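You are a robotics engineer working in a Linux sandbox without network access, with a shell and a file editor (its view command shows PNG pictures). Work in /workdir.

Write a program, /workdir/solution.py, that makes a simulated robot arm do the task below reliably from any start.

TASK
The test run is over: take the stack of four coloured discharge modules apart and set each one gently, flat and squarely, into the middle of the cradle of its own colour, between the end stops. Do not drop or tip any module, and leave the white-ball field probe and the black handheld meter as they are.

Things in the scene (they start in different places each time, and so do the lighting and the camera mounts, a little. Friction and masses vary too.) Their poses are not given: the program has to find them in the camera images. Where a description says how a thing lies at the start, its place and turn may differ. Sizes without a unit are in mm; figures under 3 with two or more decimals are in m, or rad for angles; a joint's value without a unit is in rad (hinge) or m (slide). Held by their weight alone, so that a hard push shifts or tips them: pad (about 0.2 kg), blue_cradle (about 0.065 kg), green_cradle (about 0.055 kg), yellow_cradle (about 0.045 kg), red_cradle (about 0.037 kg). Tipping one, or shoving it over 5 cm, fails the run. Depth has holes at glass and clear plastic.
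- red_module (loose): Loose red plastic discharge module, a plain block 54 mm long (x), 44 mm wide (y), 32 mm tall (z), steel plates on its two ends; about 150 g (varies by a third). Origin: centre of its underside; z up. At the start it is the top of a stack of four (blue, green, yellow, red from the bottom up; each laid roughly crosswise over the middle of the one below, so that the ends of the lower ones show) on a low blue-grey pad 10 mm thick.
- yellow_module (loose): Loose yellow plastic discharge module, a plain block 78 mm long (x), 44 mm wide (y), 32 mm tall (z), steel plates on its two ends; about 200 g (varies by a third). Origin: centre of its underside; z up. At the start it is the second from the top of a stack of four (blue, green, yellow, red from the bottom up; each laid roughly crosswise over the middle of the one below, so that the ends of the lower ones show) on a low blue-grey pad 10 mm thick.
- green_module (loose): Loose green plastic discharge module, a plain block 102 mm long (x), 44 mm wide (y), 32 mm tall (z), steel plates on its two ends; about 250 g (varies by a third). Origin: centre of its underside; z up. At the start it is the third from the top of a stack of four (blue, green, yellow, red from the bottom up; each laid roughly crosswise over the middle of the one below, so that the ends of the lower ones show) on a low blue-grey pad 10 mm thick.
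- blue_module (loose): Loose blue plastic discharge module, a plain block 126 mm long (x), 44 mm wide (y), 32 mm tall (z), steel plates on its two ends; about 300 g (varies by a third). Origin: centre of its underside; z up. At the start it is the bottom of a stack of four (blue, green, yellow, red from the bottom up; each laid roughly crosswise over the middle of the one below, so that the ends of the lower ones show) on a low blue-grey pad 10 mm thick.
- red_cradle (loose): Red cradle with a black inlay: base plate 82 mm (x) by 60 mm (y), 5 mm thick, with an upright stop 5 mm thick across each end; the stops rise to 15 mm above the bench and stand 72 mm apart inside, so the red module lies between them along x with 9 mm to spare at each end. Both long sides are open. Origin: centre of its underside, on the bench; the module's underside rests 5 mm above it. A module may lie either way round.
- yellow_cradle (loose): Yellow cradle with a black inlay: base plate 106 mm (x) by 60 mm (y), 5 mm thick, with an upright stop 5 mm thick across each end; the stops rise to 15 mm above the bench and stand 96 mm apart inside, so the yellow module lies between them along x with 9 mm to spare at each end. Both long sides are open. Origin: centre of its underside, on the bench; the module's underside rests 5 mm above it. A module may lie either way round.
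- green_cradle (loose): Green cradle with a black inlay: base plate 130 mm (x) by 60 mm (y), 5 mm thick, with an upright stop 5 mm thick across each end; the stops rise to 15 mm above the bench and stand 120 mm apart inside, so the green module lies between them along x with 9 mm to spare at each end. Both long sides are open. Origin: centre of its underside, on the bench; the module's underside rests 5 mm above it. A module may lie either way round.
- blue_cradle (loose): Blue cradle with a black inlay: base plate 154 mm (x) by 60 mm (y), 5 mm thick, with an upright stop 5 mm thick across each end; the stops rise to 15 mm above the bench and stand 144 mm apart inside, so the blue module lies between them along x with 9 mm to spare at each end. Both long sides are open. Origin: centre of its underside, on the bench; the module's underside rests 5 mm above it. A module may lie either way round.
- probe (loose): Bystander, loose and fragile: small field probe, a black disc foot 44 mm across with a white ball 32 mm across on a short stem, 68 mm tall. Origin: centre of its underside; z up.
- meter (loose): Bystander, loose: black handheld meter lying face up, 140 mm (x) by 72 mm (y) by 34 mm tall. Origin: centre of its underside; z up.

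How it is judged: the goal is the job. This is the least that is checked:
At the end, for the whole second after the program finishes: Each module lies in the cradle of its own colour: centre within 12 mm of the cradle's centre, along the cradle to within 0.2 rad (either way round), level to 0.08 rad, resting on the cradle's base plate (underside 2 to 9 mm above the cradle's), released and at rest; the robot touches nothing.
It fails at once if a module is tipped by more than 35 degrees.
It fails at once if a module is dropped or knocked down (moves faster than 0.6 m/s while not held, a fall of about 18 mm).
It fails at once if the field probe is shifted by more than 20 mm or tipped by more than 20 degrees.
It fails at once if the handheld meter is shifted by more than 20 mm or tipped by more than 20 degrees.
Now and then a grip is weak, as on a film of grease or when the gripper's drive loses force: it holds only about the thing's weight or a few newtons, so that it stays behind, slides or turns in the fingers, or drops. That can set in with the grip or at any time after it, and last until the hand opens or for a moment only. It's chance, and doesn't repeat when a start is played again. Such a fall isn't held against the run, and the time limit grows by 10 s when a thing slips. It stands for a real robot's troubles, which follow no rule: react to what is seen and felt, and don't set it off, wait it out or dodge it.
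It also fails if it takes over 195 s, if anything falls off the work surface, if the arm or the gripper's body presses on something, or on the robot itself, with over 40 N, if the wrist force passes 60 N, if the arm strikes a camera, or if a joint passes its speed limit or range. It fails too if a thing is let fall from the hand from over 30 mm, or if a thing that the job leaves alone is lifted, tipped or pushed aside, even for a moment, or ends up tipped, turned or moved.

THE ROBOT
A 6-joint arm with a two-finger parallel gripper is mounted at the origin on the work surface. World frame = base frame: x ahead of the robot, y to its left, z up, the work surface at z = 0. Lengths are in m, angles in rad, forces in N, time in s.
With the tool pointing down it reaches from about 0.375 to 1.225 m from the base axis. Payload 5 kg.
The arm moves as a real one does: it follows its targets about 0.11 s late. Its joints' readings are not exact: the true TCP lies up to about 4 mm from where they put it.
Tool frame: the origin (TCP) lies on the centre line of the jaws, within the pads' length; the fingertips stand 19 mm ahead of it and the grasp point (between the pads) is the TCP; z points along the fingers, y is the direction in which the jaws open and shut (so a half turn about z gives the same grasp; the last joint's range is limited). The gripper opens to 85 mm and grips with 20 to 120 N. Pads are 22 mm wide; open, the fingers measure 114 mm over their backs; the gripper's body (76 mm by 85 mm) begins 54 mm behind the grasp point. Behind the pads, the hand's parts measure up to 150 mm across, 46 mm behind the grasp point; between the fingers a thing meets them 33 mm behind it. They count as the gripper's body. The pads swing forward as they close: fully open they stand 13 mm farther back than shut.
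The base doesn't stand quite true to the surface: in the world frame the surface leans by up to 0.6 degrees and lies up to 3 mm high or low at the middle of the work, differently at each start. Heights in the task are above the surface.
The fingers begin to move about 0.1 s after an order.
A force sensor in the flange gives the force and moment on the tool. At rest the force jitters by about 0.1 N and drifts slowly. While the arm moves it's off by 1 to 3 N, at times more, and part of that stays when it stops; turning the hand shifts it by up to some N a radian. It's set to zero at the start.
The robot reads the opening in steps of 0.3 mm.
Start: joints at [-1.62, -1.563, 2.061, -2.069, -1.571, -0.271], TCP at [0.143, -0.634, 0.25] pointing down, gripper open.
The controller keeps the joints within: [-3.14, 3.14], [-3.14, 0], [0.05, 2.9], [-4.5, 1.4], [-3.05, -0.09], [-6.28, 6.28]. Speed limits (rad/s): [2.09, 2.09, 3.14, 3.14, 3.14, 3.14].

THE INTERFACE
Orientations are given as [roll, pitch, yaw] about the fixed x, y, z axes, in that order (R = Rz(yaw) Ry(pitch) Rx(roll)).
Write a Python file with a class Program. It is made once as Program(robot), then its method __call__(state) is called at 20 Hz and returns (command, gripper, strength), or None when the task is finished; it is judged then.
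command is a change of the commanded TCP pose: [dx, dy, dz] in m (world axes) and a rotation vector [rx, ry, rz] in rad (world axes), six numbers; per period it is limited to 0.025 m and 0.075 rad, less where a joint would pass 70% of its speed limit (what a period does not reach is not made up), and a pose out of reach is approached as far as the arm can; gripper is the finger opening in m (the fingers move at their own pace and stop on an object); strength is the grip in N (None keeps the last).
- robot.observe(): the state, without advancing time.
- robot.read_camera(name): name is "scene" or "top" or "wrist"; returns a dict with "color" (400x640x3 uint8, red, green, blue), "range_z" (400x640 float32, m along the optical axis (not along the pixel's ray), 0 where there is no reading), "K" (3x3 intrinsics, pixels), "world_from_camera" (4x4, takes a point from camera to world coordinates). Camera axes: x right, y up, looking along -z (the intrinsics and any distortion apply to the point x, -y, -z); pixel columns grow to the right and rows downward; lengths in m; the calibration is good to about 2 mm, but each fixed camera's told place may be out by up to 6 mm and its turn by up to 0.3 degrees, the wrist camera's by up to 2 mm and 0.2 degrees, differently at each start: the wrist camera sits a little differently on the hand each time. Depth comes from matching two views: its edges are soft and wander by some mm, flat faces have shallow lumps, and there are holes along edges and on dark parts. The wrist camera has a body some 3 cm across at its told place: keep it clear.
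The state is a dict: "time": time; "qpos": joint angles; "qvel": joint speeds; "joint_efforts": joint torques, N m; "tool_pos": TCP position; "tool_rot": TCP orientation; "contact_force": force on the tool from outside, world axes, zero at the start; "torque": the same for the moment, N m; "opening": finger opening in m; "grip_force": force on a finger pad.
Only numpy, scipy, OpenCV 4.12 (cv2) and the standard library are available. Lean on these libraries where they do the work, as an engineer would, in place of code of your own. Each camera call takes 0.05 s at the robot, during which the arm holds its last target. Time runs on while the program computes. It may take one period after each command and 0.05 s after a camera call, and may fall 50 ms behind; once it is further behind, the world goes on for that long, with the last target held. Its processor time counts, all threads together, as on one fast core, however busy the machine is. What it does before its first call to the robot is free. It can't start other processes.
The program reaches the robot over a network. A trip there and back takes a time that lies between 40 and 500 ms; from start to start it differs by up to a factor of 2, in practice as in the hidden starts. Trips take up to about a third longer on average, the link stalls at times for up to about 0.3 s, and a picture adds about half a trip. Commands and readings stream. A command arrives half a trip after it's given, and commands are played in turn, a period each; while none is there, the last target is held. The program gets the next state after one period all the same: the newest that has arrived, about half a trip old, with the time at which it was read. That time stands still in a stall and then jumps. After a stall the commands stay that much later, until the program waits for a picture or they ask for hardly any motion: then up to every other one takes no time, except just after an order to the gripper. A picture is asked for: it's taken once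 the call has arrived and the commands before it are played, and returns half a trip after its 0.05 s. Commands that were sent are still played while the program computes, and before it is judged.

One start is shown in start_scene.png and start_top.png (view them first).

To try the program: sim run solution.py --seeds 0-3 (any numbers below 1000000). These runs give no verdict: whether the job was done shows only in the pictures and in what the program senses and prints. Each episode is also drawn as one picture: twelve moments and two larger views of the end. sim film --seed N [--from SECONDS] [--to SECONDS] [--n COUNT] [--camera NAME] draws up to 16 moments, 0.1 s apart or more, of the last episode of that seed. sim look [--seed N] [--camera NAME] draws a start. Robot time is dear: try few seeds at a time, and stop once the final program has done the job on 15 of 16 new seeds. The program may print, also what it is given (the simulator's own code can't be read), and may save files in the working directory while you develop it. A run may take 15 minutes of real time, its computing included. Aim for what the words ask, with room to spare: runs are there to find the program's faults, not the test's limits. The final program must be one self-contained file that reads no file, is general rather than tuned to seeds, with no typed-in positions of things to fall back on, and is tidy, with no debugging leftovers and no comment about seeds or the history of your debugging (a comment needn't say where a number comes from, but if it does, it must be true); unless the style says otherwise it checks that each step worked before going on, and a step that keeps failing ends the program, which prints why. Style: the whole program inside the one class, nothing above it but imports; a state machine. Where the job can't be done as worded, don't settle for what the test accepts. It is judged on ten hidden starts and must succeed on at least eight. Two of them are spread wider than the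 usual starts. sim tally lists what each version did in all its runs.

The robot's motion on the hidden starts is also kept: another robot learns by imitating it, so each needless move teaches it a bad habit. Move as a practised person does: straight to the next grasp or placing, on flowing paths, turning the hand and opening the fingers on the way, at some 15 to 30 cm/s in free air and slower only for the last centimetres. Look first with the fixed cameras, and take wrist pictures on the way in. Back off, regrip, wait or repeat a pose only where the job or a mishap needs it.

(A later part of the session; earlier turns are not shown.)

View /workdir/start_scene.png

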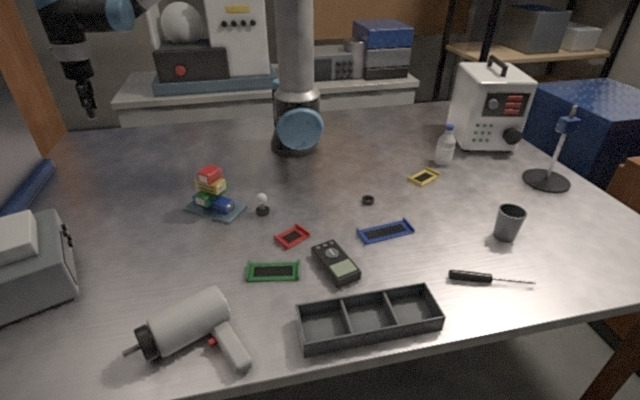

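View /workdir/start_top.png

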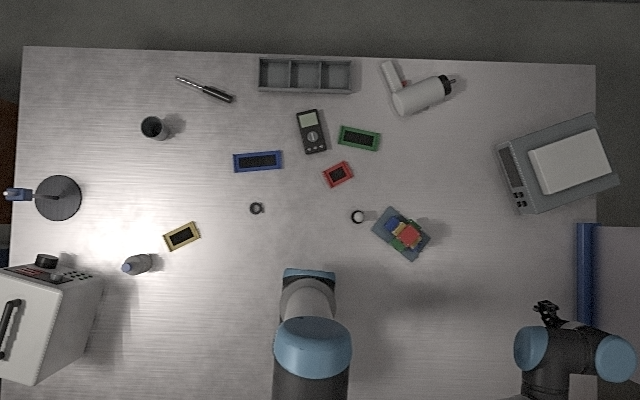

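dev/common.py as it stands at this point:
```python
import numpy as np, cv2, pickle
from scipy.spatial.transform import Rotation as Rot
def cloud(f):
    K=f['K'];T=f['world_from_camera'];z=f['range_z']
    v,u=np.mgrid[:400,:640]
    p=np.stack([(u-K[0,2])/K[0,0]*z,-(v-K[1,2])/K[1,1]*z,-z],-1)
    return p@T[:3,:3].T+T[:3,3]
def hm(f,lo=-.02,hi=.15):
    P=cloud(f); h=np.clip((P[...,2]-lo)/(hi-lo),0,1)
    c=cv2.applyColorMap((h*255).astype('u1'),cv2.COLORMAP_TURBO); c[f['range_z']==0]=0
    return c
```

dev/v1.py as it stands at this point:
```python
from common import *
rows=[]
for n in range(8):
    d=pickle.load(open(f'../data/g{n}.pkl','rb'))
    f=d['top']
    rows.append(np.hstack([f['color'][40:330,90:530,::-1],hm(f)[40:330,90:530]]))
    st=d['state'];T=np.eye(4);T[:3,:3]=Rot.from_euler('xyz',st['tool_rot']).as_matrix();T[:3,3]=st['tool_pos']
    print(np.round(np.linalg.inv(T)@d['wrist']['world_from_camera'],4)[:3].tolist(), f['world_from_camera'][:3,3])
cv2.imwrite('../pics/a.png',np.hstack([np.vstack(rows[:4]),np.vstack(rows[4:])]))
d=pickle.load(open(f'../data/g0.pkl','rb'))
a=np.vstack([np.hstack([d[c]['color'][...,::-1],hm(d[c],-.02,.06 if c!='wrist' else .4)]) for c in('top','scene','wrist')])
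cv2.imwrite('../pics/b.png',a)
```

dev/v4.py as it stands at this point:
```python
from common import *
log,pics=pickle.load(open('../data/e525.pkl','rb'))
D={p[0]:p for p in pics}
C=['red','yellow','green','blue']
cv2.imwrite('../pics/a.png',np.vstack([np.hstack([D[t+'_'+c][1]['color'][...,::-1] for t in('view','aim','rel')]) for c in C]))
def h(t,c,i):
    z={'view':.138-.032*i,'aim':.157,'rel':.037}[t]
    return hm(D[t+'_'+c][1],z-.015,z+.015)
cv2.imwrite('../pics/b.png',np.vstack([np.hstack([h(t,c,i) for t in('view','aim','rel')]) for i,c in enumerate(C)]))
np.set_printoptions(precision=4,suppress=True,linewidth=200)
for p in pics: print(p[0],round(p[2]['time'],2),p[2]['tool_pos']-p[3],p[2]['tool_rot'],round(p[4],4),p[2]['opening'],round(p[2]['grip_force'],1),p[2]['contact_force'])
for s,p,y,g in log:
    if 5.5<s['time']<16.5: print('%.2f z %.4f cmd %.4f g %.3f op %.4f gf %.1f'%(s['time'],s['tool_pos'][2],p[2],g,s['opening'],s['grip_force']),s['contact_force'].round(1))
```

```bash
cd /workdir; cat > solution.py <<'E'
from collections import Counter, deque
from types import SimpleNamespace

import cv2
import numpy as np
from scipy.ndimage import uniform_filter1d
from scipy.optimize import least_squares
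from scipy.spatial import cKDTree
from scipy.spatial.transform import Rotation


class Program:
    """Takes the stack of modules apart and sets each one into its cradle.

    A state machine. Each state is a method that returns the next state, or None to stay.

        survey, then for each module:
        approach > inspect > descend > close > carry > aim > lower > touch > release
        and at last leave > finished.

    A module that slips out leads to brake > approach; one that isn't where it
    was expected leads to search > approach.

    Poses are 4x4 matrices in the world frame, with x along the thing and z up. A module's
    origin is the middle of its top face, a cradle's the middle of its underside.
    """

    # The things (m). Modules are listed from the top of the stack down.
    LENGTH = {"red": 0.054, "yellow": 0.078, "green": 0.102, "blue": 0.126}
    HUE = {"red": 2, "yellow": 45, "green": 129, "blue": 224}
    WIDTH, HEIGHT, PAD = 0.044, 0.032, 0.010
    CRADLE_EXTRA, CRADLE_WIDTH, PLATE, STOP = 0.028, 0.060, 0.005, 0.015
    TALL = 0.022            # anything higher than this is no cradle, pad or bench

    # The hand.
    OPEN = 0.064
    GRIP = 25.0             # ample for the weight, yet a module gives way if it meets something
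    GRASP_DEPTH = 0.007     # TCP below the module's top face
    FINGERTIP = 0.018       # fingertips ahead of the TCP
    HAND_RADIUS = 0.080     # covers the knuckles and the longest module
    DOWN = np.diag([1.0, -1.0, -1.0, 1.0])
    HALF_TURN = np.diag([-1.0, -1.0, 1.0, 1.0])

    # Motion.
    PERIOD = 0.05
    SPEED, ACCELERATION, TURN_RATE = 0.28, 0.8, 1.25
    INNER_RADIUS = 0.40     # paths keep this far from the base axis
    CLEARANCE = 0.025
    STRAIGHT = 0.030        # paths leave and reach a thing in a straight line this long
    VIEW_HEIGHT = 0.075     # TCP above a module for its picture
    AIM_HEIGHT = 0.125      # TCP above the bench for a cradle's picture
    TOUCH_FORCE, BUMP_FORCE = 4.0, 14.0
    TOUCH_LEAD = 0.0006     # target below the measured TCP: this bounds the contact force

    MAX_TRIES = 4           # for each kind of mishap and each module

    def __init__(self, robot):
        self.robot = robot
        self.state, self.ticks = "survey", 0
        self.reading = None
        self.target = None          # commanded TCP pose
        self.velocity = np.zeros(3)
        self.path = deque()
        self.opening = self.OPEN
        self.mount = None           # the tool's pose in the wrist camera's frame
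        self.todo = list(self.LENGTH)
        self.modules, self.cradles = {}, {}
        self.clutter = np.zeros((0, 3))
        self.registered = False     # have the fixed camera's poses been tied to the wrist camera's?
        self.in_hand = None         # the module's pose in the tool frame
        self.last_held = None       # TCP position when the module was last felt
        self.seat = None            # TCP pose at which the held module should touch its cradle
        self.rest_force = 0.0
        self.tries = Counter()
        self.random = np.random.default_rng(0)

    def __call__(self, state):
        self.reading = state
        while self.state != "finished":
            following = getattr(self, "_" + self.state)()
            if following is None:
                self.ticks += 1
                return self._next_command(), self.opening, self.GRIP
            self.state, self.ticks = following, 0
        return None

    @property
    def colour(self):
        return self.todo[0]

    # ------------------------------------------------------------------ states

    def _survey(self):
        """Find the stack, the cradles and everything that stands in the way."""
        self.target = self._measured_pose()
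        for camera in ("top", "scene", "top"):
            view = self._look(camera)
            if camera == "top":
                self.clutter = self._find_clutter(view)
            self.modules = self.modules or self._find_stack(view)
            for colour in self.todo:
                if colour not in self.cradles and (pose := self._spot_cradle(view, colour)) is not None:
                    self.cradles[colour] = pose
            if self.modules and len(self.cradles) == len(self.todo):
                break
        else:
            missing = [f"the {c} cradle" for c in self.todo if c not in self.cradles]
            return self._give_up("can't see " + ", ".join(missing + ["the stack"] * (not self.modules)))
        from_stack = np.linalg.norm(self.clutter[:, :2] - self.modules[self.colour][:2, 3], axis=1)
        self.clutter = self.clutter[from_stack > 0.075]
        self.mount = np.linalg.inv(self.robot.read_camera("wrist")["world_from_camera"]) @ self.target
        return "approach"

    def _approach(self):
        """Go to just above the module, opening and turning the hand on the way."""
        if self.ticks == 0:
            self.opening = self.OPEN
            module = self.modules[self.colour]
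            upright = self._pose(module[:3, 3], module[:3, 0])
            height = self.VIEW_HEIGHT + 0.04 * self.tries[self.colour, "unseen"]
            self._travel(self._least_turn(upright @ self._shift(z=height) @ self.DOWN))
        return None if self.path else "inspect"

    def _inspect(self):
        """Measure the module with the wrist camera and plan the grasp."""
        view = self._look("wrist")
        expected = self.modules[self.colour]
        face = self._find_face(view, expected[:3, 3], 0.25)
        if face is None:
            return self._retry("unseen", "the module can't be found", "search")
        self.modules[self.colour] = face.pose
        if np.abs(face.size - (self.LENGTH[self.colour], self.WIDTH)).max() > 0.006:
            return self._retry("unseen", "the module's top face isn't in full view", "approach")
        if not self.registered:
            self._register(face.pose[:3, 3] - expected[:3, 3])
        grasp = self._choose_grasp(view, face.pose)
        if grasp is None:
            return self._retry("unseen", "there is no room for the fingers", "approach")
        self.in_hand = np.linalg.inv(grasp) @ face.pose
        self._come_down(grasp, arrival_speed=0.03)
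        self.rest_force = self.reading["contact_force"][2]
        return "descend"

    def _descend(self):
        if self._push() > self.BUMP_FORCE:
            return self._retry("grasp", "the fingers met something on the way down", "approach")
        return None if self.path else "close"

    def _close(self):
        """Grip, and go on once the fingers press on something of the module's width."""
        self.opening = 0.0
        if abs(self.reading["opening"] - self.WIDTH) < 0.004 and self.reading["grip_force"] > 0.5 * self.GRIP:
            self.last_held = self.target[:3, 3].copy()
            return "carry"
        if self._hand_empty() or self.ticks * self.PERIOD > 2.0:
            return self._retry("grasp", "the grip didn't take", "approach")
        return None

    def _carry(self):
        """Bring the module over its cradle, a little aside so that the camera sees past it."""
        if self.ticks == 0:
            misses = self.tries[self.colour, "cradle"]
            ahead = min(0.035, 0.086 - self.LENGTH[self.colour] / 2)
            above = self._least_turn(
                self.cradles[self.colour] @ self._shift(z=self.AIM_HEIGHT + 0.03 * misses) @ self.DOWN)
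            self._travel(above @ self._shift(x=-ahead, y=0.025 + 0.02 * misses))
        if self._hand_empty():
            return self._dropped()
        return None if self.path else "aim"

    def _aim(self):
        """Measure the cradle and the held module in one picture and plan the placing."""
        view = self._look("wrist")
        if self._hand_empty():
            return self._dropped()
        face = self._find_face(view, view.tool[:3, 3], 0.08, between_fingers=True)
        if face is None:
            return self._retry("held", "the module can't be seen in the hand", "carry")
        cradle = self._fit_cradle(view)
        if cradle is None:
            return self._retry("cradle", "the cradle can't be made out", "carry")
        self.in_hand = np.linalg.inv(view.tool) @ face.pose
        if cradle[:3, 0] @ face.pose[:3, 0] < 0:
            cradle = cradle @ self.HALF_TURN
        self.cradles[self.colour] = cradle
        self.seat = cradle @ self._shift(z=self.PLATE + self.HEIGHT) @ np.linalg.inv(self.in_hand)
        self._come_down(self._shift(z=0.0004) @ self.seat, arrival_speed=0.008)
        self.rest_force = self.reading["contact_force"][2]
        return "lower"

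    def _lower(self):
        if self._hand_empty():
            return self._dropped()
        if self._push() > self.BUMP_FORCE:
            return self._retry("place", "the module met something above its seat", "carry")
        return None if self.path else "touch"

    def _touch(self):
        """Creep down until the cradle is felt to carry the module."""
        if self._hand_empty():
            return self._dropped()
        height = self.reading["tool_pos"][2]
        above_seat = height - self.seat[2, 3]
        if self._push() > self.TOUCH_FORCE and above_seat < 0.003:
            return "release"
        if self._push() > self.BUMP_FORCE:
            return self._retry("place", "the module met something above its seat", "carry")
        if above_seat < -0.003:
            return "release"    # the module yields in the fingers; the picture will tell how it lies
        if self.ticks * self.PERIOD > 8.0:
            return self._retry("place", "the arm doesn't reach the cradle", "carry")
        step = np.clip(self.target[2, 3] - (height - self.TOUCH_LEAD), 0.0, 0.0003)
        self.path.append(self._shift(z=-step) @ self.target)
        return None

    def _release(self):
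        """Let go, and check how the module lies before the hand leaves."""
        self.opening = self.OPEN
        if self.ticks < 5:
            return None
        view = self._look("wrist")
        if self.reading["opening"] < self.WIDTH + 0.008:
            return self._retry("open", "the fingers don't open", "release")
        self.modules[self.colour] = view.tool @ self.in_hand
        face = self._find_face(view, view.tool[:3, 3], 0.10, near_end=True)
        if face is None or not self._seated(face.pose):
            return self._retry("place", "the module doesn't lie squarely in its cradle", "approach")
        print(f"{self.todo.pop(0)} module is in its cradle")
        return "approach" if self.todo else "leave"

    def _leave(self):
        if self.ticks == 0:
            self._follow([self.target[:3, 3] + (0, 0, 0.08)], self.target)
        return None if self.path else "finished"

    def _brake(self):
        """Come smoothly to a halt."""
        if self.ticks == 0:
            steps = np.cumsum(np.linspace(1, 0, 6)[1:])
            self.path = deque(self._shift(*(self.velocity * self.PERIOD * s)) @ self.target for s in steps)
        return None if self.path else "approach"

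    def _search(self):
        """Look for a missing module with the fixed cameras."""
        for camera in ("top", "scene"):
            view = self._look(camera)
            blob = self._largest(self._coloured(view, self.colour) & self._in_reach(view.points)
                                 & (view.height > self.TALL) & (view.height < 0.16))
            if blob.sum() > 60:
                position = np.median(view.points[blob], axis=0)
                self.modules[self.colour] = self._pose(position, self.target[:3, 0])
                break
        return "approach"

    # ------------------------------------------------------------ checks and mishaps

    def _retry(self, kind, reason, state):
        self.path.clear()
        self.tries[self.colour, kind] += 1
        if self.tries[self.colour, kind] > self.MAX_TRIES:
            return self._give_up(f"{self.colour}: {reason}")
        print(f"{self.colour}: {reason}; trying again")
        return state

    def _give_up(self, reason):
        print(f"giving up: {reason}")
        return "finished"

    def _dropped(self):
        """Expect the module on whatever lies below the place where it was last felt."""
        below = self.last_held.copy()
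        below[2] = min(below[2], self._obstacle_heights(below[None], 0.03)[0] + self.HEIGHT + 0.04)
        self.modules[self.colour] = self._pose(below, self.target[:3, 0])
        return self._retry("slip", "the module slipped out of the fingers", "brake")

    def _hand_empty(self):
        if self.reading["opening"] > self.WIDTH - 0.004:
            self.last_held = np.array(self.reading["tool_pos"])
        return self.reading["opening"] < 0.025

    def _push(self):
        """Upward force on the hand, over that at the last picture."""
        return self.reading["contact_force"][2] - self.rest_force

    def _seated(self, module):
        offset = np.linalg.inv(self.cradles[self.colour]) @ module
        return (np.hypot(*offset[:2, 3]) < 0.006 and abs(offset[2, 3] - self.PLATE - self.HEIGHT) < 0.003
                and abs(offset[1, 0]) < 0.08 and np.hypot(*offset[:2, 2]) < 0.04)

    def _register(self, error):
        """Take the fixed camera's error, as measured at the stack, out of all it has found."""
        self.registered = True
        if np.linalg.norm(error) > 0.03:
            return
        shift = self._shift(*error)
        self.cradles = {c: shift @ pose for c, pose in self.cradles.items()}
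        self.modules.update({c: shift @ self.modules[c] for c in self.todo[1:]})
        self.clutter = self.clutter + error

    # ------------------------------------------------------------------ planning

    def _choose_grasp(self, view, module):
        """The grasp nearest the module's middle at which both fingers have room, or None."""
        local = (view.points[view.valid] - module[:3, 3]) @ module[:3, :3]
        aside = np.abs(local[:, 1])
        local = local[(aside > self.WIDTH / 2 + 0.005) & (aside < self.OPEN / 2 + 0.017) & (local[:, 2] < 0.04)]
        reach = self.LENGTH[self.colour] / 2 - 0.012
        for along in sorted(np.linspace(-reach, reach, 9), key=abs):
            for depth in (self.GRASP_DEPTH, 0.0):
                in_the_way = (np.abs(local[:, 0] - along) < 0.014) & (local[:, 2] > -depth - self.FINGERTIP - 0.002)
                if in_the_way.sum() < 40:
                    return self._least_turn(module @ self._shift(x=along, z=-depth) @ self.DOWN)
        return None

    def _least_turn(self, tool):
        """Of a tool pose and its half turn, the nearer one that keeps the last joint in range."""
        def cost(pose):
            turn = self._angle(self.target[:2, 0], pose[:2, 0])
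            last_joint = self.reading["qpos"][5] + self._angle(self.target[:2, 3], pose[:2, 3]) - turn
            return abs(turn) + 10 * (abs(last_joint) > 5.5)
        return min((tool, tool @ self.HALF_TURN), key=cost)

    def _obstacle_heights(self, positions, radius):
        """Height of the tallest thing within the radius of each position, the present module aside."""
        points = [self.clutter]
        for colour, pose in self.modules.items():
            if colour != self.colour:
                outline = [(x * self.LENGTH[colour], y * self.WIDTH, 0)
                           for x in np.linspace(-0.5, 0.5, 5) for y in (-0.5, 0.5)]
                points.append(outline @ pose[:3, :3].T + pose[:3, 3])
        points = np.vstack(points)
        near = cKDTree(points[:, :2]).query_ball_point(positions[:, :2], radius)
        return np.array([points[i, 2].max(initial=self.STOP) for i in near])

    def _safe_heights(self, positions):
        """Lowest TCP height at which the hand and its load pass over each position."""
        hanging = self.FINGERTIP
        if self.opening == 0.0:
            ends = np.array([(x * self.LENGTH[self.colour], 0, -self.HEIGHT, 1) for x in (-0.5, 0.5)])
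            hanging = max(hanging, (ends @ self.in_hand[2]).max())
        return self._obstacle_heights(positions, self.HAND_RADIUS) + hanging + self.CLEARANCE

    def _travel(self, goal):
        """Plan one sweep through free air: straight up out of the work, over all obstacles, to the goal."""
        start, end = self.target[:3, 3], goal[:3, 3].copy()
        end[:2] *= max(1.0, self.INNER_RADIUS / np.hypot(*end[:2]))
        end[2] = max(end[2], self._safe_heights(end[None])[0])
        distance = np.linalg.norm(end[:2] - start[:2])
        track = np.linspace(start, end, 25)
        radii = np.hypot(track[:, 0], track[:, 1])
        track[1:-1, :2] *= np.maximum(1.0, self.INNER_RADIUS / radii[1:-1, None])

        # The least cruising height at which a straight slope from end to end clears everything.
        safe = self._safe_heights(track)
        rising = start[2] < safe[0] + 0.01
        first = max(safe[0], start[2] + 2 * self.STRAIGHT) if rising else start[2]
        for cruise in np.arange(0.0, safe.max() + 0.01, 0.005):
            track[:, 2] = np.linspace(max(first, cruise), max(end[2], cruise), len(track))
            if (track[:, 2] >= safe).all():
                break

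        corners = [track[0], track[-1], end]
        inmost = radii.argmin()
        if radii[inmost] < self.INNER_RADIUS - 0.01 and 0 < inmost < len(track) - 1:
            corners.insert(1, track[inmost] * (1.1, 1.1, 1.0))
        if distance < 0.03:
            corners = [(*start[:2], min(first, end[2])), end] if rising else [end]
        self._follow(corners, goal, straight_start=self.STRAIGHT * rising)

    def _come_down(self, goal, arrival_speed):
        """Plan a curve from the viewing place onto the goal, arriving slowly and straight."""
        start, end = self.target[:3, 3], goal[:3, 3]
        axis = -goal[:3, 2] if self.opening else np.array([0.0, 0.0, 1.0])
        safe = self._safe_heights(np.linspace(start, end, 8)).max()
        rise = max(min(safe, start[2]) - end[2], 1.6 * self.STRAIGHT)
        self._follow([end + axis * rise, end], goal, straight_end=self.STRAIGHT, arrival_speed=arrival_speed)

    def _follow(self, corners, goal, straight_start=0.0, straight_end=0.0, arrival_speed=None):
        """Lay a timed, rounded path through the corners, turning to the goal's orientation on the way."""
        points = self._rounded([self.target[:3, 3], *corners], straight_start, straight_end)
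        steps = np.linalg.norm(np.diff(points, axis=0), axis=1)
        along = np.r_[0.0, np.cumsum(steps)]
        length = along[-1]
        turn = Rotation.from_matrix(goal[:3, :3] @ self.target[:3, :3].T).as_rotvec()
        if length < 1e-4:
            self.path.clear()
            return

        s = np.linspace(0.0, length, max(int(length / 0.001), 20))
        ds = s[1]
        points = np.column_stack([np.interp(s, along, column) for column in points.T])
        begin, finish = min(straight_start, 0.5 * length), max(length - straight_end, 0.5 * length)
        turned = np.clip((s - begin) / (finish - begin), 0.0, 1.0)

        bend = np.linalg.norm(np.gradient(np.gradient(points, ds, axis=0), ds, axis=0), axis=1)
        speed = np.minimum(self.SPEED, np.sqrt(1.5 * self.ACCELERATION / (bend + 1e-6)))
        speed = np.minimum(speed, self.TURN_RATE / (np.linalg.norm(turn) * np.gradient(turned, ds) + 1e-6))
        if arrival_speed:
            speed = np.minimum(speed, arrival_speed + 3.5 * (length - s))
        speed[[0, -1]] = 0.0
        ramp = 2 * self.ACCELERATION * s
        squared = np.minimum.accumulate(speed ** 2 - ramp) + ramp
        squared = np.minimum.accumulate((squared + ramp)[::-1])[::-1] - ramp
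        speed = np.sqrt(np.maximum(squared, 0.0))
        times = np.r_[0.0, np.cumsum(2 * ds / (speed[1:] + speed[:-1]))]

        ticks = np.arange(0, np.ceil(times[-1] / self.PERIOD) + 2) * self.PERIOD
        samples = np.column_stack([np.interp(ticks, times, column) for column in (*points.T, turned)])
        samples = uniform_filter1d(samples, 3, axis=0, mode="nearest")
        poses = np.tile(np.eye(4), (len(samples), 1, 1))
        poses[:, :3, :3] = Rotation.from_rotvec(samples[:, 3:] * turn).as_matrix() @ self.target[:3, :3]
        poses[:, :3, 3] = samples[:, :3]
        self.path = deque(poses)

    @staticmethod
    def _rounded(corners, straight_start, straight_end):
        """Points along a polyline whose corners are replaced by parabolic arcs."""
        kept = [np.array(corners[0])]
        for corner in corners[1:-1]:
            if min(np.linalg.norm(corner - kept[-1]), np.linalg.norm(corner - np.array(corners[-1]))) > 0.002:
                kept.append(np.array(corner))
        kept.append(np.array(corners[-1]))
        points = [kept[:1]]
        t = np.linspace(0, 1, 60)[:, None]
        for i in range(1, len(kept) - 1):
            back, on = kept[i - 1] - kept[i], kept[i + 1] - kept[i]
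            before, after = np.linalg.norm(back), np.linalg.norm(on)
            room_before = max(before - straight_start, 0.3 * before) if i == 1 else before / 2
            room_after = max(after - straight_end, 0.3 * after) if i == len(kept) - 2 else after / 2
            back *= min(room_before, 3 * room_after) / before
            on *= min(room_after, 3 * room_before) / after
            points.append(kept[i] + (1 - t) ** 2 * back + t ** 2 * on)
        return np.vstack(points + [kept[-1:]])

    def _next_command(self):
        pose = self.path.popleft() if self.path else self.target
        move = pose[:3, 3] - self.target[:3, 3]
        turn = Rotation.from_matrix(pose[:3, :3] @ self.target[:3, :3].T).as_rotvec()
        self.target, self.velocity = pose, move / self.PERIOD
        return np.r_[move, turn]

    # ---------------------------------------------------------------- perception

    def _look(self, camera):
        """Take a picture: world points, their heights over the bench, and white-balanced colours."""
        frame = self.robot.read_camera(camera)
        self.reading = self.robot.observe()
        depth, intrinsics, pose = frame["range_z"], frame["K"], frame["world_from_camera"]
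        rows, columns = np.indices(depth.shape, dtype=np.float32)
        rays = np.dstack([(columns - intrinsics[0, 2]) / intrinsics[0, 0],
                          (intrinsics[1, 2] - rows) / intrinsics[1, 1], -np.ones_like(depth)]) @ pose[:3, :3].T
        view = SimpleNamespace(eye=pose[:3, 3], rays=rays, valid=depth > 0)
        view.points = view.eye + rays * depth[..., None]

        wrist = camera == "wrist"
        low = view.valid & (np.abs(view.points[..., 2]) < 0.03) & (wrist or self._in_reach(view.points))
        view.bench = self._fit_plane(view.points[low], 0.0015 if wrist else 0.006, 0.995)
        if view.bench is None:
            view.bench = np.array([0.0, 0.0, 1.0, 0.0])
        view.height = np.where(view.valid, view.points @ view.bench[:3] - view.bench[3], 0.0)

        image = cv2.GaussianBlur(frame["color"], (3, 3), 0).astype(np.float32) / 255
        grey = np.median(image[low][::7], axis=0) if low.any() else np.ones(3, np.float32)
        view.hue, view.saturation, view.value = cv2.split(
            cv2.cvtColor(image * (grey.mean() / grey), cv2.COLOR_RGB2HSV))

        if wrist:
            view.tool = pose @ self.mount
            measured = self._measured_pose()
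            stray = np.linalg.norm(measured[:3, 3] - self.target[:3, 3])
            if stray > 0.004 and np.abs(self.reading["qvel"]).max() < 0.005:
                self.target = measured      # the arm rests short of its target: go on from where it is
        return view

    def _coloured(self, view, colour, saturation=0.15):
        hue_error = np.abs((view.hue - self.HUE[colour] + 180) % 360 - 180)
        return (hue_error < 22) & (view.saturation > saturation) & (view.value > 0.08)

    def _find_clutter(self, view):
        """Points on all that stands on the bench, without the arm itself."""
        _, labels = cv2.connectedComponents((view.height > 0.2).astype(np.uint8))
        arm = np.isin(labels, np.unique(labels[view.height > 0.4]))
        radius = np.hypot(view.points[..., 0], view.points[..., 1])
        hand = np.linalg.norm(view.points - self.target[:3, 3], axis=2) < 0.15
        standing = (view.height > self.TALL) & (radius > 0.3) & ~self._grow(arm | hand, 6)
        return view.points[self._grow(self._grow(standing, -1), 1)][::2]

    def _find_stack(self, view):
        """Rough poses of the four modules, from the red top and the way the blue pad lies."""
        top = self.PAD + 4 * self.HEIGHT
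        red = self._largest(self._coloured(view, "red", 0.25) & self._in_reach(view.points)
                            & (np.abs(view.height - top) < 0.025))
        if red.sum() < 50:
            return {}
        centre = self._on_plane(view, red, view.bench, top).mean(axis=0)
        blue = self._on_plane(view, self._coloured(view, "blue", 0.12), view.bench, self.PAD)[:, :2] - centre[:2]
        blue = blue[np.linalg.norm(blue, axis=1) < 0.09]
        across, along = np.linalg.eigh(blue.T @ blue)[1].T
        return {colour: self._pose(centre - (0, 0, level * self.HEIGHT), (*(along if level % 2 else across), 0))
                for level, colour in enumerate(self.LENGTH)}

    def _spot_cradle(self, view, colour):
        """Rough pose of a cradle from a fixed camera: the flat patch of its colour and size."""
        size = np.array([self.LENGTH[colour] + self.CRADLE_EXTRA, self.CRADLE_WIDTH]) + 0.005
        count, labels, stats, _ = cv2.connectedComponentsWithStats(self._coloured(view, colour).astype(np.uint8))
        best, least = None, 0.025
        for label in range(1, count):
            if stats[label, cv2.CC_STAT_AREA] < 100:
                continue
            patch = labels == label
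            points = self._on_plane(view, patch, view.bench, self.PLATE)
            middle, sides, angle = self._rectangle(points[:, :2])
            position = np.array([*middle, points[:, 2].mean() - self.PLATE])
            error = np.abs(sides - size).max()
            flat = np.abs(np.percentile(view.height[patch], (10, 90))).max() < self.TALL
            if error < least and flat and self._in_reach(position):
                best, least = self._pose(position, (np.cos(angle), np.sin(angle), 0)), error
        return best

    def _fit_cradle(self, view):
        """Exact pose of the present cradle: fit its silhouette to the visible part of its outline."""
        guess = self.cradles[self.colour]
        half = np.array([self.LENGTH[self.colour] + self.CRADLE_EXTRA, self.CRADLE_WIDTH]) / 2
        hidden = self._grow(view.height > self.TALL, 6)
        hidden[[0, 1, -2, -1]] = hidden[:, [0, 1, -2, -1]] = True
        patch = self._coloured(view, self.colour) & ~hidden
        local = (self._on_plane(view, patch, view.bench, self.PLATE) - guess[:3, 3]) @ guess[:3, :2]
        patch[patch] = (np.abs(local) < half + 0.04).all(axis=1)
        if patch.sum() < 300:
            return None
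        typical = np.median(view.saturation[patch])
        patch = self._largest(self._grow(self._grow(patch & (view.saturation > 0.5 * typical), -1), 1))
        if patch.sum() < 300:
            return None
        hull = cv2.fillConvexPoly(np.zeros(patch.shape, np.uint8),
                                  cv2.convexHull(cv2.findNonZero(patch.astype(np.uint8))), 1)
        outline = patch & ~self._grow(patch, -1) & ~self._grow(hull, -7) & ~self._grow(hidden, 3)
        if outline.sum() < 60:
            return None

        # The silhouette is the union of the plate and the stops, cut at a few heights.
        stop = np.array([self.PLATE / 2, half[1]])
        stop_middle = np.array([half[0] - self.PLATE / 2, 0.0])
        parts = [(0.0, 0.0, half), (self.PLATE, 0.0, half),
                 ((self.PLATE + self.STOP) / 2, stop_middle, stop), (self.STOP, stop_middle, stop)]
        cuts = [self._on_plane(view, outline, view.bench, z)[:, :2] for z, _, _ in parts]

        def distances(fit):
            x, y, yaw, bleed = fit
            axes = np.array([[np.cos(yaw), -np.sin(yaw)], [np.sin(yaw), np.cos(yaw)]])
            return np.min([(np.abs(np.abs((cut - (x, y)) @ axes) - middle) - size).max(axis=1)
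                           for cut, (_, middle, size) in zip(cuts, parts)], axis=0) - bleed

        fit = np.array([*guess[:2, 3], np.arctan2(guess[1, 0], guess[0, 0]), 0.0])
        for loss, scale in (("soft_l1", 0.003), ("cauchy", 0.0007)):
            result = least_squares(lambda f: np.r_[distances(f), 3 * f[3]], fit, loss=loss, f_scale=scale,
                                   x_scale=(0.001, 0.001, 0.02, 0.001), max_nfev=30)
            fit = result.x
        normal = view.bench[:3]
        position = np.array([*fit[:2], (view.bench[3] - normal[:2] @ fit[:2]) / normal[2]])
        pose = self._pose(position, (np.cos(fit[2]), np.sin(fit[2]), 0), normal)
        good = np.abs(distances(fit)) < 0.0015
        local = np.abs((cuts[-1][good] - fit[:2]) @ pose[:2, :2])
        on_end = (local[:, 0] > half[0] - 0.003) & (local[:, 1] < half[1] - 0.005)
        return pose if good.mean() > 0.7 and on_end.sum() > 20 and (~on_end).sum() > 30 else None

    def _find_face(self, view, near, radius, between_fingers=False, near_end=False):
        """Pose and visible size of the present module's top face, or None.

        Close to the hand its far end is hidden, so it is placed by the end nearer the camera.
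        """
        coloured = self._coloured(view, self.colour)
        seed = coloured & (view.height > self.TALL)
        seed[seed] = np.linalg.norm(view.points[seed] - near, axis=1) < radius
        seed = self._largest(self._grow(seed, -2))
        plane = self._fit_plane(view.points[seed], 0.001, 0.6)
        if plane is None:
            return None
        level = view.valid & (np.abs(view.points @ plane[:3] - plane[3]) < 0.003)
        face = cv2.medianBlur((level & (coloured | (view.value > 0.5))).astype(np.uint8), 5)
        face = self._largest(self._grow(self._grow(face, -3), 3), seed)
        if face.sum() < 300:
            return None

        points = self._on_plane(view, face, plane)
        pose = self._pose(points.mean(axis=0), np.cross(view.tool[:3, 1], plane[:3]), plane[:3])
        if not between_fingers:
            angle = self._rectangle((points - pose[:3, 3]) @ pose[:3, :2])[2]
            pose = self._pose(pose[:3, 3], pose[:3, :2] @ (np.cos(angle), np.sin(angle)), plane[:3])
        if pose[:3, 0] @ view.tool[:3, 0] < 0:
            pose = pose @ self.HALF_TURN
        low, high = np.percentile((points - pose[:3, 3]) @ pose[:3, :2], (0.3, 99.7), axis=0)
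        middle = (low + high) / 2
        if (between_fingers or near_end) and high[0] - low[0] < self.LENGTH[self.colour] - 0.002:
            middle[0] = high[0] - self.LENGTH[self.colour] / 2
        return SimpleNamespace(pose=pose @ self._shift(*middle), size=high - low)

    def _fit_plane(self, points, tolerance, upright):
        """The plane (normal, offset) that most points lie on, its normal's z above `upright`, or None."""
        if len(points) < 100:
            return None
        points = points[::max(1, len(points) // 3000)]
        a, b, c = points[self.random.integers(len(points), size=(3, 100))]
        normals = np.cross(b - a, c - a)
        normals /= np.linalg.norm(normals, axis=1, keepdims=True) + 1e-12
        inliers = np.abs(normals @ points.T - (normals * a).sum(axis=1, keepdims=True)) < tolerance
        inliers &= np.abs(normals[:, 2:]) > upright
        inliers = inliers[inliers.sum(axis=1).argmax()]
        if inliers.sum() < 50:
            return None
        for _ in range(4):
            centre = points[inliers].mean(axis=0)
            normal = np.linalg.eigh(np.cov(points[inliers].T))[1][:, 0]
            inliers = np.abs((points - centre) @ normal) < tolerance
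        return np.r_[normal, normal @ centre] * np.sign(normal[2])

    # ------------------------------------------------------------------- helpers

    @staticmethod
    def _on_plane(view, mask, plane, height=0.0):
        """Where the masked pixels' rays meet a plane, raised by a height."""
        rays = view.rays[mask]
        return view.eye + rays * ((plane[3] + height - plane[:3] @ view.eye) / (rays @ plane[:3]))[:, None]

    @staticmethod
    def _in_reach(points):
        radius = np.hypot(points[..., 0], points[..., 1])
        return (radius > 0.3) & (radius < 1.05) & (points[..., 0] > 0.1)

    @staticmethod
    def _grow(mask, pixels):
        """Dilate a mask, or erode it for a negative number of pixels."""
        kernel = np.ones((2 * abs(pixels) + 1,) * 2, np.uint8)
        return (cv2.dilate if pixels > 0 else cv2.erode)(mask.astype(np.uint8), kernel) > 0

    @staticmethod
    def _largest(mask, within=None):
        """The connected patch with the most pixels, counting only those within a second mask if given."""
        _, labels = cv2.connectedComponents(mask.astype(np.uint8))
        counts = np.bincount(labels[mask if within is None else mask & within], minlength=2)
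        return labels == 1 + counts[1:].argmax()

    @staticmethod
    def _rectangle(points):
        """Middle, long and short side, and the long side's angle of the least rectangle round 2D points."""
        middle, sides, angle = cv2.minAreaRect((points * 1000).astype(np.float32))
        return np.array(middle) / 1000, np.sort(sides)[::-1] / 1000, np.radians(angle + 90 * (sides[0] < sides[1]))

    @staticmethod
    def _angle(a, b):
        return np.arctan2(a[0] * b[1] - a[1] * b[0], a @ b)

    @staticmethod
    def _pose(position, along, up=(0.0, 0.0, 1.0)):
        across = np.cross(up, along)
        across /= np.linalg.norm(across)
        pose = np.eye(4)
        pose[:3] = np.column_stack([np.cross(across, up), across, up, position])
        return pose

    @staticmethod
    def _shift(x=0.0, y=0.0, z=0.0):
        pose = np.eye(4)
        pose[:3, 3] = x, y, z
        return pose

    def _measured_pose(self):
        pose = self._shift(*self.reading["tool_pos"])
        pose[:3, :3] = Rotation.from_euler("xyz", self.reading["tool_rot"]).as_matrix()
        return pose
E
cat > dev/off.py <<'E'
import sys,time; sys.path.insert(0,'..')
from common import *
from solution import Program
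np.set_printoptions(precision=4,suppress=True,linewidth=200)
class R:
    def read_camera(s,c): return s.f[c]
    def observe(s): return s.st
def yaw(T): return round(float(np.arctan2(T[1,0],T[0,0])%np.pi),3)
if __name__=='__main__':
  for n in range(8):
    d=pickle.load(open(f'../data/g{n}.pkl','rb')); r=R(); r.f=d; r.st=d['state']
    p=Program(r); t=time.process_time(); p(r.st); print(n,p.state,len(p.path),round(time.process_time()-t,3),p.modules['red'][:3,3],yaw(p.modules['red']),len(p.clutter))
    v=p._look('scene'); s=p._find_stack(v); print('  scene stack',s and (s['red'][:3,3],yaw(s['red'])))
    for c in p.cradles:
        q=p._spot_cradle(v,c); print('   ',c,p.cradles[c][:3,3],yaw(p.cradles[c]), q is not None and (q[:3,3]-p.cradles[c][:3,3],yaw(q)))
  log,pics=pickle.load(open('../data/e525.pkl','rb')); D={p[0]:p for p in pics}
  d=pickle.load(open(f'../data/g2.pkl','rb')); r=R(); r.f=d; r.st=d['state']; p=Program(r); p(r.st)
  for c in list(p.todo):
    p.todo=[c]
    for tag in ('view','grip','aim','low','rel','after'):
        _,f,st,_,_=D[tag+'_'+c]; r.f={'wrist':f}; r.st=st; t=time.process_time(); v=p._look('wrist')
        fc=p._find_face(v,v.tool[:3,3],.25,between_fingers=tag in('grip','aim','low'),near_end=tag=='rel')
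        ih=np.linalg.inv(v.tool)@fc.pose
        s=f'{c} {tag} bench {v.bench} face {fc.pose[:3,3]} {yaw(fc.pose)} sz {fc.size} inhand {ih[:3,3]} n {ih[:2,2]}'
        if tag not in('view','grip'):
            q=p._fit_cradle(v); s+=f'\n       cradle {q is not None and (q[:3,3],yaw(q))}'
            if q is not None and tag in ('aim','low'): s+=f' seat {(q@p._shift(z=.037)@np.linalg.inv(ih))[2,3]:.4f}'
        print(s,round(time.process_time()-t,3), (v.tool[:3,3]-st['tool_pos']))
  print([(round(s['time'],1),round(s['tool_pos'][2],4)) for (s,*_),(s0,*_) in zip(log[1:],log) if s['contact_force'][2]>4.8>=s0['contact_force'][2]])
E
cd dev; OMP_NUM_THREADS=1 python3 off.py
```

```text
0 approach 72 0.116 [0.5151 0.1723 0.1321] 0.115 13629
  scene stack (array([0.534 , 0.1663, 0.1337]), 2.897)
    red [ 0.4758 -0.0035 -0.0063] 1.348 (array([-0.0011,  0.0062,  0.0011]), 1.382)
    yellow [ 0.4393 -0.3667 -0.0066] 2.076 False
    green [ 0.6223 -0.3346 -0.0047] 1.593 (array([0.0003, 0.0067, 0.0007]), 1.567)
    blue [ 0.3986  0.3983 -0.0071] 1.193 (array([0.0029, 0.0028, 0.0017]), 1.195)
1 approach 77 0.1 [0.32   0.284  0.1408] 3.113 13812
  scene stack (array([0.3273, 0.2786, 0.1383]), 2.904)
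    red [ 0.5211 -0.2836 -0.0003] 1.248 (array([-0.0086,  0.0025, -0.0059]), 1.261)
    yellow [0.6827 0.1093 0.0035] 1.716 (array([-0.0092,  0.0063, -0.0047]), 1.713)
    green [ 0.3794 -0.3162 -0.0014] 1.181 (array([-0.008 ,  0.0031, -0.0055]), 1.205)
    blue [ 0.4414 -0.1163  0.0005] 1.09 False
2 approach 60 0.079 [ 0.5251 -0.0323  0.1301] 0.593 13702
  scene stack (array([ 0.5497, -0.0481,  0.1332]), 0.249)
    red [ 0.5282  0.3242 -0.0062] 1.321 (array([ 0.004 , -0.0102,  0.0023]), 1.326)
    yellow [ 0.4643 -0.4062 -0.0091] 1.53 False
    green [ 0.3587  0.2418 -0.0049] 1.611 False
    blue [ 0.5835 -0.349  -0.01  ] 1.473 (array([ 0.0059, -0.0108,  0.0041]), 1.477)
3 approach 55 0.07 [ 0.6261 -0.1999  0.1383] 2.896 13025
  scene stack (array([ 0.6303, -0.2012,  0.1471]), 2.989)
    red [0.5929 0.3099 0.004 ] 1.473 (array([-0.0054, -0.0021,  0.0099]), 1.488)
    yellow [ 0.5037 -0.1227  0.0008] 1.214 False
    green [0.3251 0.3814 0.0043] 1.03 False
    blue [ 0.3413 -0.2705 -0.0004] 1.821 (array([-0.0029,  0.0021,  0.0102]), 1.799)
4 approach 76 0.077 [0.4656 0.2418 0.1376] 2.553 13645
  scene stack (array([0.4892, 0.2342, 0.1505]), 2.612)
    red [ 0.6466 -0.1144 -0.0008] 1.665 False
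    yellow [ 0.6344  0.2476 -0.0015] 1.415 (array([0.0077, 0.0003, 0.0128]), 1.444)
    green [ 0.5477 -0.001  -0.0004] 1.581 False
    blue [ 0.371  -0.34    0.0015] 1.201 False
5 approach 39 0.073 [ 0.4501 -0.3486  0.1363] 0.035 13083
  scene stack (array([ 0.4685, -0.354 ,  0.1347]), 0.208)
    red [0.4381 0.2566 0.0038] 1.093 (array([-0.0031, -0.0033, -0.0029]), 1.044)
    yellow [ 0.5853 -0.0502  0.0009] 1.938 (array([-0.0003,  0.0006, -0.0023]), 1.943)
    green [ 0.6881 -0.1251  0.0001] 1.276 (array([ 0.0034, -0.0038, -0.0023]), 1.256)
    blue [0.5326 0.2078 0.0033] 1.062 (array([-0.002 , -0.0029, -0.0029]), 1.056)
6 approach 40 0.073 [ 0.3774 -0.2645  0.144 ] 0.162 14057
  scene stack (array([ 0.4001, -0.2621,  0.1427]), 0.157)
    red [0.4406 0.2634 0.0047] 1.507 (array([0.0079, 0.0039, 0.0008]), 1.568)
    yellow [ 0.6096 -0.3298  0.004 ] 1.887 (array([ 0.0084,  0.0042, -0.0007]), 1.86)
    green [0.6359 0.3102 0.0029] 1.956 (array([0.007 , 0.0064, 0.0016]), 1.984)
    blue [ 0.4884 -0.0149  0.0046] 1.386 False
7 approach 56 0.073 [ 0.5084 -0.0713  0.1456] 2.462 13772
  scene stack (array([ 0.5314, -0.0676,  0.1411]), 2.802)
    red [0.5655 0.1933 0.01  ] 2.099 False
    yellow [ 0.6359 -0.2661  0.0074] 1.641 (array([-0.0022,  0.0042, -0.0061]), 1.62)
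    green [ 0.4923 -0.305   0.0058] 1.32 (array([-0.0012,  0.003 , -0.005 ]), 1.296)
    blue [0.3099 0.3079 0.0084] 1.922 False
red view bench [ 0.0128 -0.0057  0.9999  0.0058] face [ 0.5294 -0.038   0.137 ] 0.747 sz [0.0523 0.0413] inhand [-0.0016 -0.0056  0.0714] n [-0.0048 -0.0121] 0.036 [-0.0008 -0.0028  0.0004]
red grip bench [ 0.0128 -0.0056  0.9999  0.0058] face [ 0.5303 -0.0392  0.137 ] 0.747 sz [0.0532 0.0438] inhand [ 0.0002 -0.0013 -0.0069] n [-0.0025 -0.0109] 0.032 [ 0. -0.  0.]
red aim bench [ 0.0154 -0.001   0.9999  0.0063] face [0.5137 0.3608 0.1568] 1.303 sz [0.0534 0.0429] inhand [ 0.0002 -0.0013 -0.0068] n [-0.0055 -0.0095]
       cradle (array([ 0.5308,  0.3146, -0.0015]), 1.305) seat 0.0286 0.048 [ 0.0001 -0.0019  0.0001]
red low bench [ 0.0157 -0.0013  0.9999  0.0065] face [0.5286 0.3228 0.0667] 1.306 sz [0.0533 0.0429] inhand [ 0.0002 -0.0013 -0.0068] n [-0.0034 -0.0091]
       cradle (array([ 0.5319,  0.3146, -0.0014]), 1.301) seat 0.0287 0.056 [ 0. -0.  0.]
red rel bench [ 0.0156 -0.0011  0.9999  0.0065] face [0.5299 0.323  0.0358] 1.312 sz [0.0535 0.0423] inhand [-0.0003 -0.0025 -0.0078] n [-0.0037 -0.0159]
       cradle (array([ 0.5331,  0.3153, -0.0015]), 1.299) 0.054 [-0. -0. -0.]
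red after bench [ 0.0158 -0.0011  0.9999  0.0065] face [0.5287 0.3231 0.0357] 1.308 sz [0.0524 0.0419] inhand [ 0.0002 -0.0008  0.1277] n [ 0.0015 -0.015 ]
       cradle (array([ 0.5314,  0.3143, -0.0015]), 1.314) 0.062 [ 0.0001  0.     -0.0056]
yellow view bench [ 0.0138 -0.0058  0.9999  0.0063] face [ 0.5267 -0.037   0.1049] 2.313 sz [0.0763 0.0412] inhand [-0.0006  0.003   0.071 ] n [ 0.0145 -0.0059] 0.032 [ 0.      0.0022 -0.    ]
yellow grip bench [ 0.0139 -0.0059  0.9999  0.0063] face [ 0.5282 -0.0362  0.1048] 2.316 sz [0.0689 0.0438] inhand [-0.0003 -0.0015 -0.0068] n [ 0.0137 -0.0053] 0.031 [ 0. -0.  0.]
yellow aim bench [ 0.0094 -0.0076  0.9999  0.0067] face [ 0.4423 -0.3647  0.1568] 1.539 sz [0.0688 0.0435] inhand [-0.0004 -0.0015 -0.0068] n [ 0.0155 -0.0059]
       cradle (array([ 0.4716, -0.4084, -0.0008]), 1.521) seat 0.0294 0.057 [0.0006 0.0023 0.0001]
yellow low bench [ 0.009  -0.0079  0.9999  0.007 ] face [ 0.4652 -0.4033  0.0666] 1.532 sz [0.0688 0.0436] inhand [-0.0003 -0.0015 -0.0068] n [ 0.0148 -0.0033]
       cradle (array([ 0.4717, -0.4086, -0.0004]), 1.516) seat 0.0298 0.051 [ 0. -0. -0.]
yellow rel bench [ 0.0093 -0.0078  0.9999  0.0071] face [ 0.4659 -0.4041  0.0366] 1.531 sz [0.0693 0.0421] inhand [ 0.0002 -0.002  -0.0076] n [ 0.0085 -0.008 ]
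       cradle (array([ 0.472 , -0.4088, -0.0005]), 1.512) 0.05 [ 0.  0. -0.]
yellow after bench [ 0.0093 -0.0077  0.9999  0.007 ] face [ 0.4656 -0.4032  0.0365] 1.543 sz [0.0761 0.0412] inhand [-0.0011 -0.0014  0.1269] n [ 0.0088 -0.0091]
       cradle (array([ 0.4717, -0.4082, -0.0005]), 1.513) 0.047 [ 0.0001 -0.0001 -0.0058]
green view bench [ 0.0127 -0.0058  0.9999  0.0058] face [ 0.5284 -0.0412  0.073 ] 0.706 sz [0.0994 0.0412] inhand [-0.0005 -0.0022  0.0712] n [-0.004  -0.0139] 0.031 [-0.0003 -0.002   0.0001]
green grip bench [ 0.0129 -0.0057  0.9999  0.0058] face [ 0.5303 -0.0417  0.0729] 0.703 sz [0.0809 0.0423] inhand [-0.0008 -0.0016 -0.0068] n [-0.0062 -0.013 ] 0.033 [-0. -0. -0.]
green aim bench [ 0.0158 -0.0016  0.9999  0.0051] face [0.3352 0.2736 0.1566] 1.603 sz [0.0812 0.0422] inhand [-0.0005 -0.0016 -0.0067] n [-0.0051 -0.0115]
       cradle (array([ 0.361 ,  0.2347, -0.0002]), 1.609) seat 0.0300 0.051 [ 0.0011 -0.0018  0.0001]
green low bench [ 0.0158 -0.0021  0.9999  0.0052] face [0.3603 0.2418 0.0666] 1.609 sz [0.0811 0.042 ] inhand [-0.0005 -0.0018 -0.0068] n [-0.0052 -0.0121]
       cradle (array([ 0.3619,  0.2343, -0.0001]), 1.608) seat 0.0301 0.051 [ 0. -0. -0.]
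green rel bench [ 0.0155 -0.0022  0.9999  0.005 ] face [0.3615 0.2421 0.037 ] 1.608 sz [0.08   0.0421] inhand [-0.0008 -0.0028 -0.0075] n [ 0.0027 -0.0156]
       cradle (array([ 0.3622,  0.2344, -0.0001]), 1.611) 0.052 [-0.  0. -0.]
green after bench [ 0.016  -0.0022  0.9999  0.0052] face [0.3603 0.2419 0.0371] 1.619 sz [0.0997 0.0416] inhand [-0.0005 -0.001   0.1263] n [ 0.0046 -0.0172]
       cradle (array([ 0.3609,  0.2344, -0.0001]), 1.614) 0.048 [ 0.0001  0.     -0.0059]
blue view bench [ 0.0137 -0.0056  0.9999  0.0062] face [ 0.5269 -0.0399  0.041 ] 2.197 sz [0.1227 0.042 ] inhand [0.001  0.001  0.0716] n [ 0.0132 -0.008 ] 0.032 [-0.0012  0.002   0.0004]
blue grip bench [ 0.0139 -0.0061  0.9999  0.0063] face [ 0.528  -0.039   0.0409] 2.196 sz [0.0929 0.0449] inhand [-0.0002 -0.0014 -0.0068] n [ 0.0141 -0.0077] 0.036 [-0. -0. -0.]
blue aim bench [ 0.0105 -0.0076  0.9999  0.007 ] face [ 0.5615 -0.3052  0.1569] 1.482 sz [0.0923 0.0426] inhand [-0.0005 -0.0014 -0.0068] n [ 0.013  -0.0078]
       cradle (array([ 0.5896, -0.3521, -0.0018]), 1.469) seat 0.0284 0.049 [-0.0003  0.0028  0.0002]
blue low bench [ 0.0108 -0.0065  0.9999  0.0072] face [ 0.5834 -0.3461  0.0666] 1.473 sz [0.0926 0.0425] inhand [-0.0002 -0.0015 -0.0068] n [ 0.0136 -0.0082]
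       cradle (array([ 0.5896, -0.3526, -0.0014]), 1.474) seat 0.0287 0.046 [ 0. -0. -0.]
blue rel bench [ 0.0107 -0.0073  0.9999  0.0074] face [ 0.5843 -0.3467  0.0359] 1.473 sz [0.0921 0.0423] inhand [ 0.0002 -0.0024 -0.008 ] n [ 0.0063 -0.0108]
       cradle (array([ 0.5902, -0.353 , -0.0015]), 1.466) 0.05 [-0. -0. -0.]
blue after bench [ 0.0106 -0.0077  0.9999  0.0074] face [ 0.5839 -0.3466  0.0357] 1.468 sz [0.123  0.0418] inhand [-0.0002 -0.0015  0.1277] n [ 0.0077 -0.0123]
       cradle (array([ 0.5897, -0.3522, -0.0015]), 1.467) 0.048 [ 0.0001 -0.     -0.0056]
[(6.5, np.float64(0.13)), (15.2, np.float64(0.029)), (21.6, np.float64(0.0979)), (29.8, np.float64(0.0299)), (44.9, np.float64(0.0304)), (59.6, np.float64(0.029))]
```

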